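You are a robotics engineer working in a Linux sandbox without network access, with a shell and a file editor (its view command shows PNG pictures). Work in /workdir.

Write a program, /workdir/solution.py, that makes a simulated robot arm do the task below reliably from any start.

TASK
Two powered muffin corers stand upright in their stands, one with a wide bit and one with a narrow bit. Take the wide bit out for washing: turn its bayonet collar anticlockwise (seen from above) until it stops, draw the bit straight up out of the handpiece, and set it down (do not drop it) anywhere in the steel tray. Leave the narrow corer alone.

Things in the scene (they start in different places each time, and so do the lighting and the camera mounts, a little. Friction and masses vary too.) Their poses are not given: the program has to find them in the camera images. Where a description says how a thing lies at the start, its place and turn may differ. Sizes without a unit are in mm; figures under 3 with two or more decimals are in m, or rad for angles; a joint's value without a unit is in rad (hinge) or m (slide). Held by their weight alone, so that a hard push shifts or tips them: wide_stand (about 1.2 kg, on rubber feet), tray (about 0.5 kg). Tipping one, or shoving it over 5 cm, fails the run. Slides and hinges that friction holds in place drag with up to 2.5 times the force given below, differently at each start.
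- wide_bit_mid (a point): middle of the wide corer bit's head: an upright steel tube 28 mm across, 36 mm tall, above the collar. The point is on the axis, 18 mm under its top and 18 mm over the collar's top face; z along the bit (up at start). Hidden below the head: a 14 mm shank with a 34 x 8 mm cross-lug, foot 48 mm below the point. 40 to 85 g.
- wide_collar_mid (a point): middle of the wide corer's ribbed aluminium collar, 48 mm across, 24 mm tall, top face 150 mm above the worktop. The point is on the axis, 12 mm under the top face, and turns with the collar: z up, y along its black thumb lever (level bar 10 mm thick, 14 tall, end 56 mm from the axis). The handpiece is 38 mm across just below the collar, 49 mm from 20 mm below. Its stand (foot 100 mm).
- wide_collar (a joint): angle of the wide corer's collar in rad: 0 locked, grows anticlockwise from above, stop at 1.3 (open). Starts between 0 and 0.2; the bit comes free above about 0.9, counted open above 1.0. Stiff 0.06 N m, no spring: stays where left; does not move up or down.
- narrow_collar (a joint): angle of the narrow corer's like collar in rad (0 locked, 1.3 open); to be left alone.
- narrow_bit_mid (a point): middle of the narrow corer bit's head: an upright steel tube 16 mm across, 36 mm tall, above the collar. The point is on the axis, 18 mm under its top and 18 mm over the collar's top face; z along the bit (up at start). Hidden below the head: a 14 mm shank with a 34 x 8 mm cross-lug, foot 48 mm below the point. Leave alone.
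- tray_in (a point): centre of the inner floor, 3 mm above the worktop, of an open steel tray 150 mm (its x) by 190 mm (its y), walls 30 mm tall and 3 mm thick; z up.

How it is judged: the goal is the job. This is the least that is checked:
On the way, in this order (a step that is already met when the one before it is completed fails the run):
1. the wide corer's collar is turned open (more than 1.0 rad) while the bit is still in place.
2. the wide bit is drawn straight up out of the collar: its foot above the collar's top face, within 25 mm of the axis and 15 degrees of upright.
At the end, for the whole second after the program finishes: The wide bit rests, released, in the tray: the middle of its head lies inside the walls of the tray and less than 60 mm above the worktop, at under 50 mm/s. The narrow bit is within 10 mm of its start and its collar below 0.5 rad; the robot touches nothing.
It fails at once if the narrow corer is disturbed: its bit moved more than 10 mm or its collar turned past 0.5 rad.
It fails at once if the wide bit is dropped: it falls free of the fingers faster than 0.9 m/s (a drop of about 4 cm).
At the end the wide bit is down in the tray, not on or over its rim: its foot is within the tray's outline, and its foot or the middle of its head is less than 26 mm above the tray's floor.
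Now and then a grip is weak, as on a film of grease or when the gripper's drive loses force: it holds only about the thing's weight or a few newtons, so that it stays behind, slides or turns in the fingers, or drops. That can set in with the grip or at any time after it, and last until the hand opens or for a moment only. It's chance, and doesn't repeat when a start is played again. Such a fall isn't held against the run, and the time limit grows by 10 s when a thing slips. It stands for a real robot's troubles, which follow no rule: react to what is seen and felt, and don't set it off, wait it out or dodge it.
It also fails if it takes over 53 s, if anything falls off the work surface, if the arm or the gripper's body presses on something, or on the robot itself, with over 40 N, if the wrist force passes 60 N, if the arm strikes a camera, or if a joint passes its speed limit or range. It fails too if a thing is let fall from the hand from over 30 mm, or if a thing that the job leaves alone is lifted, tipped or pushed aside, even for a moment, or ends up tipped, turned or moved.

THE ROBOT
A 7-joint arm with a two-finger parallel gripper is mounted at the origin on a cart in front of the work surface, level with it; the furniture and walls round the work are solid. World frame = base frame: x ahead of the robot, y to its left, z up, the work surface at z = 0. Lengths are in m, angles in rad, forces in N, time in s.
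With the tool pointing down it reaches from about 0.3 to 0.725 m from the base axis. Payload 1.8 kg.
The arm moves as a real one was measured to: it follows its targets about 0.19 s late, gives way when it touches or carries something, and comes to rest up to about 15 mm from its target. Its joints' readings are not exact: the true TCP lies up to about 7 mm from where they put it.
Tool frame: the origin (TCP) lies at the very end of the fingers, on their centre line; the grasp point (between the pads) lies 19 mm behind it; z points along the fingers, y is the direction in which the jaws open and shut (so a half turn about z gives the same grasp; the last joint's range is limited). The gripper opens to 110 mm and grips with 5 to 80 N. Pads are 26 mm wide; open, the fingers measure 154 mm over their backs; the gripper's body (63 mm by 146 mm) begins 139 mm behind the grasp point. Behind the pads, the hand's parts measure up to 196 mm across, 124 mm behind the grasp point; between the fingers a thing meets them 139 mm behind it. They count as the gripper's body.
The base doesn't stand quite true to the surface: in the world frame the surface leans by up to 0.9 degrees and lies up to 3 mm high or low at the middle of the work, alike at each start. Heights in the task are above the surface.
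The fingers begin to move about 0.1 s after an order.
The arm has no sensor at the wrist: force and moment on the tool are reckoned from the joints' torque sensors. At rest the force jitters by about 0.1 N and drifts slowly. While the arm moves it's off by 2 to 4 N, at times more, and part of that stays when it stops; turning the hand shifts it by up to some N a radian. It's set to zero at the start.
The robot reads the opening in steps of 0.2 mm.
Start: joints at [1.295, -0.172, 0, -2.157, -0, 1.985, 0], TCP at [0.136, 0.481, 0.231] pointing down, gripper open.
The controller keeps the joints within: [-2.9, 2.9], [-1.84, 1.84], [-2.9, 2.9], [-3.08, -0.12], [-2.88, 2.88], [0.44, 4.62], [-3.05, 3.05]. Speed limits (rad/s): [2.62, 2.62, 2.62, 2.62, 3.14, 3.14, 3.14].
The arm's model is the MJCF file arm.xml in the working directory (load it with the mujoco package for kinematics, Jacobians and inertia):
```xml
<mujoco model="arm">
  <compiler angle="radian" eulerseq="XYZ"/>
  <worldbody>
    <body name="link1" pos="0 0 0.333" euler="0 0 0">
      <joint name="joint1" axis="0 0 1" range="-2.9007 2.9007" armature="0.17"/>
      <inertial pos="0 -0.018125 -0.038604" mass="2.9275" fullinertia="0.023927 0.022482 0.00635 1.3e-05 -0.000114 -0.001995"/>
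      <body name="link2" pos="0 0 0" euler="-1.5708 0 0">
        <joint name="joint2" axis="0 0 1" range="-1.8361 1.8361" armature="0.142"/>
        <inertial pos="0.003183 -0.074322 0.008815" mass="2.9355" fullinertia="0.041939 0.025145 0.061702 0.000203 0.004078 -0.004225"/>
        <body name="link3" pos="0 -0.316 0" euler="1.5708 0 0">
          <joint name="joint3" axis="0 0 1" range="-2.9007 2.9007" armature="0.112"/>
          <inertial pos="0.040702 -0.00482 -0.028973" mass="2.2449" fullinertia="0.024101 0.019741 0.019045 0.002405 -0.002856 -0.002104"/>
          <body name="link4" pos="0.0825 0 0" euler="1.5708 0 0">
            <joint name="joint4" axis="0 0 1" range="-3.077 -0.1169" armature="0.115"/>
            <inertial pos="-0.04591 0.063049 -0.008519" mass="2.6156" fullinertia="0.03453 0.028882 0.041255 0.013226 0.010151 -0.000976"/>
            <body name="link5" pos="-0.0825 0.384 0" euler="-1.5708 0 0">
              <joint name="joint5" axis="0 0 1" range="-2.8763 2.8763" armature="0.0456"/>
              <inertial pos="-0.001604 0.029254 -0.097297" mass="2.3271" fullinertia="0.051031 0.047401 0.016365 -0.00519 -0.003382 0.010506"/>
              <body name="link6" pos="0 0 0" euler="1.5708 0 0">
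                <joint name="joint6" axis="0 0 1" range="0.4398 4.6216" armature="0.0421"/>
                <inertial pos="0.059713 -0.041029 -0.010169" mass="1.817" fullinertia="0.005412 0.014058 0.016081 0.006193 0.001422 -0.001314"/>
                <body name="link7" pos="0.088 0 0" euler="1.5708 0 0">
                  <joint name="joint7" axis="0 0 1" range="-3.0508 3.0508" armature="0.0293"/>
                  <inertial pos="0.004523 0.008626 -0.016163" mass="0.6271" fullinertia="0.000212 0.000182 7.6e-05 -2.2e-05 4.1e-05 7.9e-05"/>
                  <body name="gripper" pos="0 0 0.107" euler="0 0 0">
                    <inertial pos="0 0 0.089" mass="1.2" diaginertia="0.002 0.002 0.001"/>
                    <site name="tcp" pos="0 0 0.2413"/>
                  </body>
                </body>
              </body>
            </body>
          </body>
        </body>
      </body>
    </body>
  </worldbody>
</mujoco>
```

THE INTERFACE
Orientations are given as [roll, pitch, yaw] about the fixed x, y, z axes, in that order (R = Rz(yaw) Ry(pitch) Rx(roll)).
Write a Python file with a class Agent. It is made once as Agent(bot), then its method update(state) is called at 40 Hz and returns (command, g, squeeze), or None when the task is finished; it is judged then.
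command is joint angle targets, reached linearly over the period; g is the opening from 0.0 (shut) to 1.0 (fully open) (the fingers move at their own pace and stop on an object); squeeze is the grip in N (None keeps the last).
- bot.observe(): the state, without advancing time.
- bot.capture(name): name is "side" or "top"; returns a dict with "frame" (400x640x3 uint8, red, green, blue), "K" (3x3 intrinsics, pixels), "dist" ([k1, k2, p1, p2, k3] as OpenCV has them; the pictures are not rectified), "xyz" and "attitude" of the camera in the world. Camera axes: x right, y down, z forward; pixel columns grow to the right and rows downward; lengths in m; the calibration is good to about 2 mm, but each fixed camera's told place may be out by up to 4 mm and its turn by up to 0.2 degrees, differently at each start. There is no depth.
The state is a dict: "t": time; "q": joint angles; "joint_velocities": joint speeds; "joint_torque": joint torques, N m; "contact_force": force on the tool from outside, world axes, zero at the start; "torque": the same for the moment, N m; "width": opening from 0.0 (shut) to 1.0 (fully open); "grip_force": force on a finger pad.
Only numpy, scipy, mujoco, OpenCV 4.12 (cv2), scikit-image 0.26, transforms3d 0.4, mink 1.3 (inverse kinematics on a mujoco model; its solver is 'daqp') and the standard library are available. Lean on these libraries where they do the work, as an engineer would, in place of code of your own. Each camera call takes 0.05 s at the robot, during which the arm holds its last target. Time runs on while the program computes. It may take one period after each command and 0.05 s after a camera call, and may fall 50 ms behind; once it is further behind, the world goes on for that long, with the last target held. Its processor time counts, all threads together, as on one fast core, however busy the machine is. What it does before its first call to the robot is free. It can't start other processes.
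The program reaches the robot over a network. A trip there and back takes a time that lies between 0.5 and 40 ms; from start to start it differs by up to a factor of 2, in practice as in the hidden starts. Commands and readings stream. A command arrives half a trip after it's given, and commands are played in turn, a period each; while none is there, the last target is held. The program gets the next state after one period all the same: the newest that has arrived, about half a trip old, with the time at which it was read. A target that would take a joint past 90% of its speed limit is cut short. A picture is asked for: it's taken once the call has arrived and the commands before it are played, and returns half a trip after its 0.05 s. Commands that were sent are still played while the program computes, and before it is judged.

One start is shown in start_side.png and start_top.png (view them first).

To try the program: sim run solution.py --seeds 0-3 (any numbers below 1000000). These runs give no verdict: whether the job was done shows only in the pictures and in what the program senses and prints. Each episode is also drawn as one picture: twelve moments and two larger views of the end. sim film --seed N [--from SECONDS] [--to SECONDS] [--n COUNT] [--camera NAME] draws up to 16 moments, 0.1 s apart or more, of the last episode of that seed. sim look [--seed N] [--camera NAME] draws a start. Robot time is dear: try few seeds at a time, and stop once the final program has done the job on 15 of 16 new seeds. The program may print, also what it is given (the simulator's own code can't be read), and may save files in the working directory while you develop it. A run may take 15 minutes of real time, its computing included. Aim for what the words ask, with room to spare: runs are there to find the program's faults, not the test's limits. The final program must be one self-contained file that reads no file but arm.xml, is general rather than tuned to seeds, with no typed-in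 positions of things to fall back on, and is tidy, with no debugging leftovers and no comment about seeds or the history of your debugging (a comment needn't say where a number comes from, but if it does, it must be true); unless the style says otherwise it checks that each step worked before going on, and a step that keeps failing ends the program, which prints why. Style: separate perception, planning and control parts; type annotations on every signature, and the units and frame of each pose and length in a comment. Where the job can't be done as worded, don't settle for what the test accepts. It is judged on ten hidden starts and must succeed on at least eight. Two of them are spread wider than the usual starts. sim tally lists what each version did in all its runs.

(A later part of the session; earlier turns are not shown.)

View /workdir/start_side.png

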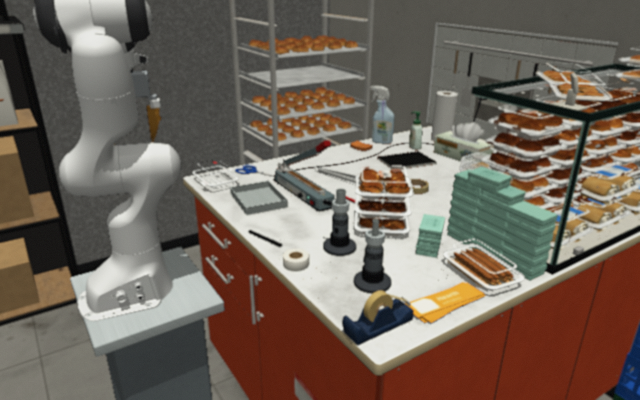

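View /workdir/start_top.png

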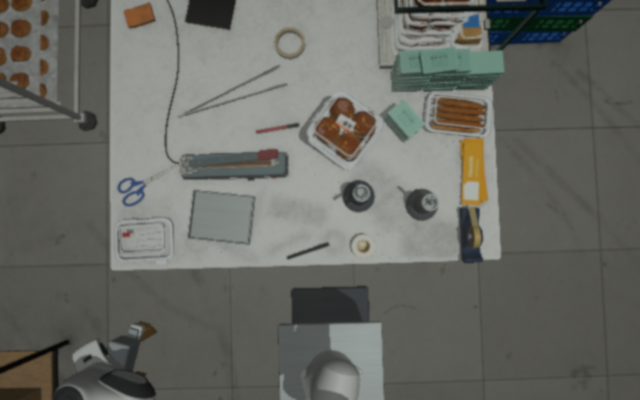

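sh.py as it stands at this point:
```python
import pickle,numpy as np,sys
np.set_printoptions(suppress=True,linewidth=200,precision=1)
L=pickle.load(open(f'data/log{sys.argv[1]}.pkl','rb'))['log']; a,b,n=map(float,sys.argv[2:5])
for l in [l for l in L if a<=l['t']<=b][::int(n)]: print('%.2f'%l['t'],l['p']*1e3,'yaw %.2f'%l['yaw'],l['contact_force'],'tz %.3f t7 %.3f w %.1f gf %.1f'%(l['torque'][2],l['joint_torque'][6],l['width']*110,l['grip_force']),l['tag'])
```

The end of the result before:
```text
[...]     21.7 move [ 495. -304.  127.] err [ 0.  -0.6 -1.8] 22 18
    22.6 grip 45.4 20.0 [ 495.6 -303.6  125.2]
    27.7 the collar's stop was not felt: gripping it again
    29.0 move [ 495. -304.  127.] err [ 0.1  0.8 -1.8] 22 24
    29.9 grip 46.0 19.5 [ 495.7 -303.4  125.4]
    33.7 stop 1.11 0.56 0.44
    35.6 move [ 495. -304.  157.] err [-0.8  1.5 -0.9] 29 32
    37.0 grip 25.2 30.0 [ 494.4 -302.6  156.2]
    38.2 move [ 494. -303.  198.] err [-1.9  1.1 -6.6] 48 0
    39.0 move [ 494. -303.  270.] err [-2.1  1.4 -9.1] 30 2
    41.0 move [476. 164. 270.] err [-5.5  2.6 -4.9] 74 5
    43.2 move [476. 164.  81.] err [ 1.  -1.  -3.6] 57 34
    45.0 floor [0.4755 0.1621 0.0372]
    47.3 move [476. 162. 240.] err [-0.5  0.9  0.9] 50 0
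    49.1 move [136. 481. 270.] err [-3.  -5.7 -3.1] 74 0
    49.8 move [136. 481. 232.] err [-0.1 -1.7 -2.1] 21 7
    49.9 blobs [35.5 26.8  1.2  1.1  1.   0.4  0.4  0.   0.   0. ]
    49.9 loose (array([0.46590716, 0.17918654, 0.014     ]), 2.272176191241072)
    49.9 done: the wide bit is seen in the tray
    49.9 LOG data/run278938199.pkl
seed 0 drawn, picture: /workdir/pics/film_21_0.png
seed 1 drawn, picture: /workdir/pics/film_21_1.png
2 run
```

```bash
cd /workdir; python sh.py 1 17.4 20.6 3; echo; python sh.py 1 22.5 27.7 8; echo; python sh.py 1 14.8 16.8 6; echo; python sh.py 1 44.4 46.2 3; sim film --seed 1 --from 17 --to 28 --n 12
```

View /workdir/pics/film_21_1.png

```text
17.42 [ 494.6 -302.2  124. ] yaw -2.62 [-6.3  3.5 -1.2] tz -0.620 t7 -0.599 w 44.6 gf 20.0 unlock/grip/rest
17.49 [ 494.6 -302.2  124. ] yaw -2.62 [-6.2  3.7 -1.7] tz -0.617 t7 -0.565 w 44.6 gf 20.0 unlock/grip/rest
17.57 [ 494.6 -302.2  124. ] yaw -2.62 [-6.2  3.7 -1.4] tz -0.616 t7 -0.535 w 44.6 gf 20.0 unlock/grip/rest
17.64 [ 494.6 -302.2  124. ] yaw -2.62 [-6.2  3.8 -1.6] tz -0.616 t7 -0.595 w 44.6 gf 20.0 unlock/turn_to_stop
17.72 [ 494.6 -302.2  124. ] yaw -2.62 [-6.3  3.9 -1.5] tz -0.616 t7 -0.599 w 44.6 gf 20.0 unlock/turn_to_stop
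17.79 [ 494.6 -302.2  124. ] yaw -2.61 [-6.2  4.1 -1.1] tz -0.699 t7 -1.208 w 44.6 gf 20.0 unlock/turn_to_stop
17.87 [ 494.6 -302.2  124. ] yaw -2.58 [-5.9  3.6 -0.6] tz -0.632 t7 -1.096 w 44.6 gf 20.0 unlock/turn_to_stop
17.94 [ 494.6 -302.2  124. ] yaw -2.53 [-7.3  2.7 -0.2] tz -0.650 t7 -1.061 w 44.6 gf 20.0 unlock/turn_to_stop
18.02 [ 494.5 -302.3  124. ] yaw -2.48 [-7.8  2.5 -0. ] tz -0.635 t7 -1.011 w 44.6 gf 20.0 unlock/turn_to_stop
18.09 [ 494.5 -302.4  124. ] yaw -2.42 [-7.4  2.3  0. ] tz -0.555 t7 -0.963 w 44.6 gf 20.0 unlock/turn_to_stop
18.17 [ 494.4 -302.5  124. ] yaw -2.35 [-7.2  1.2  0.8] tz -0.537 t7 -0.894 w 44.6 gf 20.0 unlock/turn_to_stop
18.24 [ 494.4 -302.6  124. ] yaw -2.28 [-7.   0.5  0.9] tz -0.502 t7 -0.872 w 44.6 gf 20.0 unlock/turn_to_stop
18.32 [ 494.3 -302.7  124. ] yaw -2.22 [-7.3  0.2  0.7] tz -0.511 t7 -0.869 w 44.6 gf 20.0 unlock/turn_to_stop
18.39 [ 494.2 -302.9  124. ] yaw -2.15 [-7.6  1.   1.5] tz -0.454 t7 -0.750 w 44.6 gf 20.0 unlock/turn_to_stop
18.47 [ 494.1 -303.   124. ] yaw -2.08 [-7.9  0.2  0.5] tz -0.480 t7 -0.794 w 44.6 gf 20.0 unlock/turn_to_stop
18.54 [ 494.1 -303.1  124. ] yaw -2.02 [-7.5  0.5  0.4] tz -0.386 t7 -0.775 w 44.6 gf 20.0 unlock/turn_to_stop
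18.62 [ 494.  -303.2  124. ] yaw -1.95 [-6.8 -0.1 -0. ] tz -0.375 t7 -0.699 w 44.6 gf 20.0 unlock/turn_to_stop
18.69 [ 494.  -303.3  124. ] yaw -1.88 [-5.8 -0.6  0.3] tz -0.308 t7 -0.666 w 44.6 gf 20.0 unlock/turn_to_stop
18.77 [ 493.9 -303.4  124. ] yaw -1.81 [-5.3 -1.1 -0.7] tz -0.307 t7 -0.615 w 44.6 gf 20.0 unlock/turn_to_stop
18.84 [ 493.8 -303.5  124. ] yaw -1.75 [-5.1 -2.2 -0.2] tz -0.321 t7 -0.685 w 44.6 gf 20.0 unlock/turn_to_stop
18.92 [ 493.8 -303.6  124. ] yaw -1.68 [-4.7 -2.7  0. ] tz -0.316 t7 -0.673 w 44.6 gf 20.0 unlock/turn_to_stop
18.99 [ 493.8 -303.8  124. ] yaw -1.62 [-4.1 -3.3 -0.4] tz -0.326 t7 -0.597 w 44.6 gf 20.0 unlock/turn_to_stop
19.07 [ 493.8 -303.8  124. ] yaw -1.58 [-4.6 -3.6 -1.3] tz -0.337 t7 -0.630 w 44.6 gf 20.0 unlock/turn_to_stop
19.14 [ 493.8 -303.9  124. ] yaw -1.54 [-4.4 -3.4 -1.2] tz -0.288 t7 -0.641 w 44.6 gf 20.0 unlock/turn_to_stop
19.22 [ 493.8 -303.9  124. ] yaw -1.52 [-4.2 -3.3 -1.4] tz -0.264 t7 -0.639 w 44.6 gf 20.0 unlock/turn_to_stop
19.29 [ 493.8 -304.   124. ] yaw -1.49 [-3.3 -3.2 -2. ] tz -0.234 t7 -0.630 w 44.6 gf 20.0 unlock/turn_to_stop
19.37 [ 493.9 -304.   124. ] yaw -1.47 [-2.8 -2.9 -2.3] tz -0.182 t7 -0.581 w 44.6 gf 20.0 unlock/turn_to_stop
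19.44 [ 493.9 -304.1  124. ] yaw -1.44 [-3.3 -3.7 -2.4] tz -0.259 t7 -0.645 w 44.6 gf 20.0 unlock/turn_to_stop
19.52 [ 493.9 -304.1  124. ] yaw -1.42 [-3.3 -3.8 -2.1] tz -0.259 t7 -0.627 w 44.8 gf 20.0 unlock/turn_to_stop
19.59 [ 493.9 -304.2  124.1] yaw -1.40 [-3.7 -3.8 -2.2] tz -0.248 t7 -0.609 w 44.8 gf 20.0 unlock/turn_to_stop
19.67 [ 493.9 -304.2  124.1] yaw -1.38 [-4.1 -3.3 -2.1] tz -0.205 t7 -0.529 w 44.8 gf 20.0 unlock/turn_to_stop
19.74 [ 493.9 -304.2  124. ] yaw -1.35 [-4.7 -1.8 -1.7] tz -0.297 t7 -0.691 w 44.8 gf 20.0 unlock/turn_to_stop
19.82 [ 493.9 -304.2  124. ] yaw -1.33 [-5.  -1.3 -1.2] tz -0.284 t7 -0.679 w 44.8 gf 20.0 unlock/turn_to_stop
19.89 [ 493.9 -304.2  124. ] yaw -1.31 [-5.1 -1.8 -1.6] tz -0.295 t7 -0.737 w 44.8 gf 20.0 unlock/turn_to_stop
19.97 [ 493.9 -304.2  124.1] yaw -1.29 [-4.9 -1.7 -1.2] tz -0.289 t7 -0.694 w 44.8 gf 20.0 unlock/turn_to_stop
20.04 [ 493.9 -304.2  124. ] yaw -1.26 [-5.1 -1.8 -1.4] tz -0.271 t7 -0.656 w 44.8 gf 20.0 unlock/turn_to_stop
20.12 [ 493.9 -304.2  124.1] yaw -1.24 [-5.  -1.6 -1.6] tz -0.247 t7 -0.640 w 44.8 gf 20.0 unlock/turn_to_stop
20.19 [ 493.9 -304.2  124. ] yaw -1.22 [-4.9 -1.5 -1.1] tz -0.214 t7 -0.616 w 44.8 gf 20.0 unlock/turn_to_stop
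20.27 [ 493.9 -304.2  124. ] yaw -1.20 [-4.9 -1.9 -1.9] tz -0.249 t7 -0.599 w 44.8 gf 20.0 unlock/turn_to_stop
20.34 [ 493.9 -304.2  124. ] yaw -1.17 [-4.7 -1.3 -2.3] tz -0.174 t7 -0.545 w 44.8 gf 20.0 unlock/turn_to_stop
20.42 [ 493.9 -304.2  124. ] yaw -1.15 [-4.2 -1.3 -2.5] tz -0.161 t7 -0.583 w 44.8 gf 20.0 unlock/turn_to_stop/rest
20.49 [ 493.9 -304.3  124. ] yaw -1.14 [-3.7 -1.3 -2.4] tz -0.145 t7 0.328 w 44.8 gf 20.0 unlock/open
20.57 [ 493.8 -304.3  124. ] yaw -1.14 [-3.  -0.8 -1.9] tz -0.007 t7 0.012 w 44.6 gf 20.0 unlock/open

22.52 [ 495.6 -303.6  125.2] yaw -1.64 [-7.1  2.4  2.8] tz -0.145 t7 -0.088 w 45.4 gf 20.0 unlock/grip/rest
22.72 [ 495.6 -303.6  125.1] yaw -1.64 [-7.2  2.7  2.8] tz -0.119 t7 -0.073 w 45.4 gf 20.0 unlock/turn_to_stop
22.92 [ 495.6 -303.6  125.1] yaw -1.59 [-5.   2.   1.8] tz -0.221 t7 -0.559 w 45.4 gf 20.0 unlock/turn_to_stop
23.12 [ 495.6 -303.6  125.2] yaw -1.52 [-5.4  1.5  1.9] tz -0.229 t7 -0.613 w 45.4 gf 20.0 unlock/turn_to_stop
23.32 [ 495.6 -303.6  125.2] yaw -1.46 [-4.5  0.7  1.6] tz -0.260 t7 -0.651 w 45.4 gf 20.0 unlock/turn_to_stop
23.52 [ 495.6 -303.6  125.1] yaw -1.40 [-4.   0.9  1.2] tz -0.221 t7 -0.610 w 45.4 gf 20.0 unlock/turn_to_stop
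23.72 [ 495.6 -303.6  125.1] yaw -1.34 [-3.6  0.6  1. ] tz -0.200 t7 -0.617 w 45.4 gf 20.0 unlock/turn_to_stop
23.92 [ 495.6 -303.6  125.1] yaw -1.28 [-3.3 -0.   0.4] tz -0.251 t7 -0.625 w 45.4 gf 20.0 unlock/turn_to_stop
24.12 [ 495.6 -303.6  125.1] yaw -1.22 [-3.5 -0.2  0.2] tz -0.243 t7 -0.669 w 45.4 gf 20.0 unlock/turn_to_stop
24.32 [ 495.6 -303.6  125.2] yaw -1.16 [-3.9 -0.   1. ] tz -0.200 t7 -0.619 w 45.4 gf 20.0 unlock/turn_to_stop
24.52 [ 495.6 -303.6  125.2] yaw -1.10 [-3.2  0.5  0.4] tz -0.156 t7 -0.520 w 45.4 gf 20.0 unlock/turn_to_stop
24.72 [ 495.6 -303.6  125.2] yaw -1.04 [-3.   0.7  1.1] tz -0.133 t7 -0.524 w 45.4 gf 20.0 unlock/turn_to_stop
24.92 [ 495.6 -303.6  125.2] yaw -0.98 [-2.4 -0.1  1. ] tz -0.198 t7 -0.532 w 45.4 gf 20.0 unlock/turn_to_stop
25.12 [ 495.6 -303.6  125.1] yaw -0.92 [-1.4  0.1  1. ] tz -0.203 t7 -0.547 w 45.4 gf 20.0 unlock/turn_to_stop
25.32 [ 495.6 -303.6  125.1] yaw -0.86 [-1.5  0.6  1.5] tz -0.157 t7 -0.544 w 45.4 gf 20.0 unlock/turn_to_stop
25.52 [ 495.6 -303.6  125.1] yaw -0.80 [-1.5  0.4  0.6] tz -0.156 t7 -0.538 w 45.4 gf 20.0 unlock/turn_to_stop
25.72 [ 495.6 -303.6  125.2] yaw -0.74 [-0.3  0.6  0.7] tz -0.202 t7 -0.592 w 45.4 gf 20.0 unlock/turn_to_stop
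25.92 [ 495.6 -303.6  125.1] yaw -0.68 [-1.   0.9  0.6] tz -0.155 t7 -0.523 w 45.4 gf 20.0 unlock/turn_to_stop
26.12 [ 495.6 -303.6  125.2] yaw -0.62 [-0.8 -0.7  0.1] tz -0.267 t7 -0.692 w 45.4 gf 20.0 unlock/turn_to_stop
26.32 [ 495.6 -303.6  125.1] yaw -0.56 [0.2 0.1 0.5] tz -0.262 t7 -0.652 w 45.4 gf 20.0 unlock/turn_to_stop
26.52 [ 495.6 -303.6  125.2] yaw -0.50 [-0.1 -0.4  0.1] tz -0.271 t7 -0.624 w 45.4 gf 20.0 unlock/turn_to_stop
26.72 [ 495.6 -303.6  125.1] yaw -0.44 [-0.1 -0.   1. ] tz -0.259 t7 -0.613 w 45.4 gf 20.0 unlock/turn_to_stop
26.92 [ 495.6 -303.6  125.1] yaw -0.38 [ 0.2 -0.1  0.8] tz -0.283 t7 -0.665 w 45.4 gf 20.0 unlock/turn_to_stop
27.12 [ 495.6 -303.6  125.2] yaw -0.32 [ 0.6 -0.2  0.9] tz -0.304 t7 -0.710 w 45.4 gf 20.0 unlock/turn_to_stop
27.32 [ 495.6 -303.6  125.1] yaw -0.26 [0.5 0.  0.3] tz -0.295 t7 -0.681 w 45.4 gf 20.0 unlock/turn_to_stop
27.52 [ 495.6 -303.6  125.2] yaw -0.20 [0.3 0.5 0.5] tz -0.257 t7 -0.641 w 45.4 gf 20.0 unlock/turn_to_stop

14.82 [ 495.4 -303.4  155.6] yaw -2.62 [-6.9  5.6  0.4] tz -0.451 t7 -0.486 w 40.1 gf 0.0 unlock/open
14.97 [ 495.4 -303.4  155.6] yaw -2.62 [-7.1  5.5  0.5] tz -0.468 t7 -0.524 w 64.7 gf 0.0 unlock/lower/move
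15.12 [ 495.2 -303.3  155.4] yaw -2.62 [-7.3  4.8  0.8] tz -0.482 t7 -0.621 w 66.0 gf 0.0 unlock/lower/move
15.27 [ 494.6 -302.9  153.7] yaw -2.62 [-7.   5.4  0.4] tz -0.457 t7 -0.673 w 66.0 gf 0.0 unlock/lower/move
15.42 [ 494.5 -302.8  147.7] yaw -2.62 [-6.6  4.8  0.8] tz -0.435 t7 -0.695 w 66.0 gf 0.0 unlock/lower/move
15.57 [ 494.3 -302.8  138.1] yaw -2.62 [-6.8  4.6 -0.5] tz -0.448 t7 -0.704 w 66.0 gf 0.0 unlock/lower/move
15.72 [ 494.  -302.6  128.6] yaw -2.62 [-7.4  4.7 -0.7] tz -0.501 t7 -0.760 w 66.0 gf 0.0 unlock/lower/move
15.87 [ 493.9 -302.6  124.1] yaw -2.62 [-7.9  4.9 -0.8] tz -0.545 t7 -0.830 w 66.0 gf 0.0 unlock/lower/move
16.02 [ 494.2 -302.7  123.9] yaw -2.62 [-8.4  5.  -0.4] tz -0.575 t7 -0.884 w 66.0 gf 0.0 unlock/lower/move
16.17 [ 494.2 -302.8  124. ] yaw -2.62 [-8.4  4.9 -0.4] tz -0.585 t7 -0.908 w 66.0 gf 0.0 unlock/lower/move
16.32 [ 494.2 -302.8  124. ] yaw -2.62 [-8.4  5.  -0.4] tz -0.583 t7 -0.919 w 66.0 gf 0.0 unlock/lower/move
16.47 [ 494.2 -302.8  124. ] yaw -2.62 [-8.5  4.9 -0.3] tz -0.588 t7 -0.899 w 66.0 gf 0.0 unlock/lower/move
16.62 [ 494.2 -302.8  123.9] yaw -2.62 [-8.5  5.  -0.3] tz -0.591 t7 -0.875 w 66.0 gf 0.0 unlock/lower/move
16.77 [ 494.2 -302.8  124. ] yaw -2.62 [-8.6  4.9 -0.3] tz -0.594 t7 -0.917 w 66.0 gf 0.0 unlock/grip/close

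44.42 [474.9 162.2  56.6] yaw -1.39 [-5.   0.7 -0.7] tz 0.018 t7 0.308 w 25.2 gf 30.0 set_down/lower/move
44.49 [475.  162.1  53.9] yaw -1.39 [-4.4  0.4 -0.7] tz -0.004 t7 0.268 w 25.2 gf 30.0 set_down/lower/move
44.57 [475.1 162.1  51.5] yaw -1.39 [-4.  -0.5 -1.8] tz -0.076 t7 0.214 w 25.2 gf 30.0 set_down/lower/move
44.64 [475.1 162.1  49. ] yaw -1.39 [-3.8  0.  -2.2] tz -0.034 t7 0.278 w 25.2 gf 30.0 set_down/lower/move
44.72 [475.1 162.1  46.7] yaw -1.39 [-4.2 -0.1 -2.2] tz -0.040 t7 0.287 w 25.2 gf 30.0 set_down/lower/move
44.79 [475.2 162.1  44.4] yaw -1.39 [-4.   0.3 -1.9] tz -0.004 t7 0.262 w 25.2 gf 30.0 set_down/lower/move
44.87 [475.2 162.1  42. ] yaw -1.39 [-4.2 -0.8 -1.3] tz -0.098 t7 0.145 w 25.2 gf 30.0 set_down/lower/move
44.94 [475.2 162.1  39.7] yaw -1.39 [-3.9 -0.6 -0.6] tz -0.077 t7 0.201 w 25.2 gf 30.0 set_down/lower/move
45.02 [475.2 162.   37.4] yaw -1.39 [-5.2 -1.   4.6] tz -0.079 t7 0.178 w 25.2 gf 30.0 set_down/lower/move
45.09 [476.1 162.3  37.3] yaw -1.39 [-5.5 -0.9  4. ] tz -0.070 t7 0.177 w 25.2 gf 30.0 set_down/rest
45.17 [476.1 162.4  37.4] yaw -1.39 [-5.3 -0.9  3.2] tz -0.075 t7 -0.126 w 25.2 gf 30.0 set_down/rest
45.24 [476.2 162.3  37.4] yaw -1.39 [-5.4 -0.8  3.2] tz -0.086 t7 -0.125 w 25.2 gf 30.0 set_down/rest
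45.32 [476.1 162.4  37.4] yaw -1.39 [-5.3 -0.9  3.2] tz -0.082 t7 -0.109 w 25.2 gf 30.0 set_down/rest
45.39 [476.1 162.4  37.4] yaw -1.39 [-5.2 -0.9  3.2] tz -0.083 t7 -0.145 w 25.2 gf 30.0 set_down
45.47 [476.1 162.4  37.4] yaw -1.39 [-5.2 -0.8  3.2] tz -0.081 t7 -0.093 w 25.2 gf 30.0 set_down
45.54 [476.1 162.4  37.4] yaw -1.39 [-4.7 -0.3  1.8] tz -0.069 t7 -0.080 w 26.5 gf 6.0 set_down
45.62 [476.1 162.4  37.4] yaw -1.39 [-4.6 -0.6 -0.4] tz -0.074 t7 -0.146 w 28.2 gf 0.0 set_down
45.69 [476.2 162.4  37.4] yaw -1.39 [-4.5 -0.7 -0.3] tz -0.093 t7 -0.170 w 30.1 gf 0.0 set_down
45.77 [476.2 162.4  37.4] yaw -1.39 [-4.5 -0.8 -0.3] tz -0.109 t7 -0.115 w 32.0 gf 0.0 set_down/open
45.84 [476.2 162.3  37.4] yaw -1.39 [-4.4 -0.8 -0.1] tz -0.111 t7 -0.152 w 34.0 gf 0.0 set_down/open
45.92 [476.1 162.4  37.4] yaw -1.39 [-4.6 -0.6 -0.1] tz -0.093 t7 -0.073 w 49.0 gf 0.0 set_down/open
45.99 [476.1 162.4  37.4] yaw -1.39 [-4.7 -0.5 -0.2] tz -0.092 t7 -0.174 w 61.7 gf 0.0 set_down/open
46.07 [476.1 162.4  37.4] yaw -1.39 [-4.8 -0.5 -0.2] tz -0.093 t7 -0.111 w 64.3 gf 0.0 look_again/travel/move
46.14 [476.1 162.3  37.4] yaw -1.39 [-4.9 -0.5 -0.3] tz -0.092 t7 -0.180 w 64.9 gf 0.0 look_again/travel/move
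picture: /workdir/pics/part_0_1.png
```

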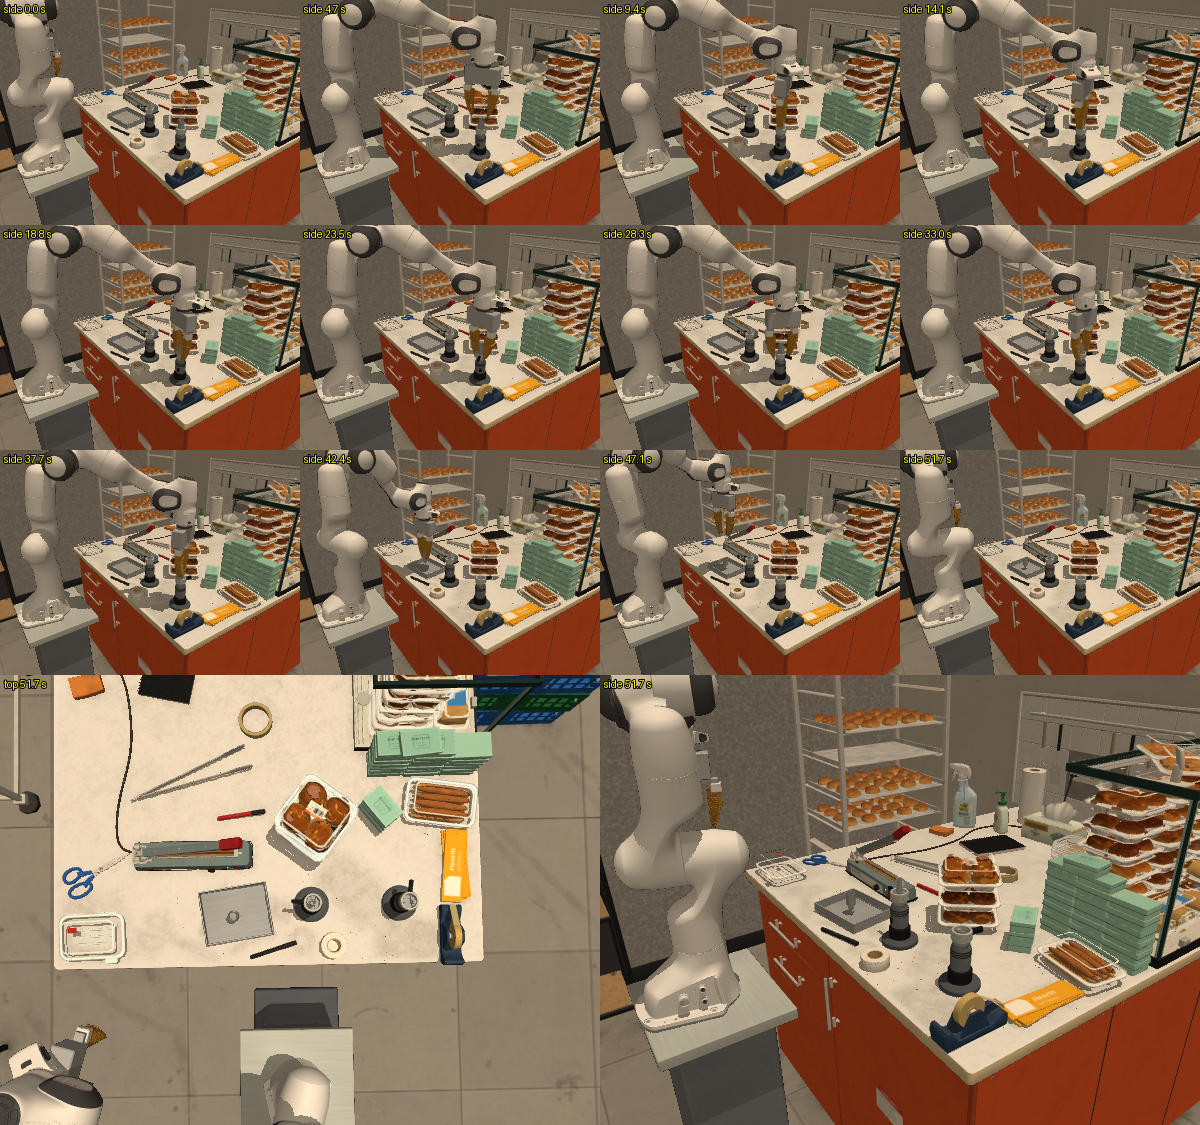

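```bash
cd /workdir; cat > pl.py <<'E'
import pickle,numpy as np,cv2,sys
ims=[]
for sd in sys.argv[1:]:
  L=pickle.load(open(f'data/log{sd}.pkl','rb'))['log']; row=[]
  for key in (lambda l:l['torque'][2],lambda l:l['joint_torque'][6]):
    im=np.full((600,800,3),255,np.uint8); X=lambda q:int(400-q*130); Y=lambda v:int(240-v*280)
    for v in np.arange(-1.2,.9,.2): cv2.line(im,(0,Y(v)),(800,Y(v)),(225,)*3); cv2.putText(im,'%.1f'%v,(0,Y(v)),0,.4,0)
    for q in np.arange(-3,3.1,.5): cv2.line(im,(X(q),0),(X(q),600),(225,)*3); cv2.putText(im,'%.1f'%q,(X(q),595),0,.4,0)
    n=0;was=False
    for l in L:
        tr='turn_to' in l['tag']; n+=tr and not was; was=tr; v=l['joint_velocities'][6]
        c=[(0,0,255),(255,0,255),(0,140,255),(0,200,200)][(n-1)%4] if tr else (255,0,0) if v>.05 else (0,160,0) if v<-.05 else (170,)*3
        cv2.circle(im,(X(l['q'][6]),Y(key(l))),2,c,-1)
    row.append(im)
  ims.append(np.hstack(row))
cv2.imwrite('pics/pl.png',np.vstack(ims))
E
python pl.py 1
```

View /workdir/pics/pl.png

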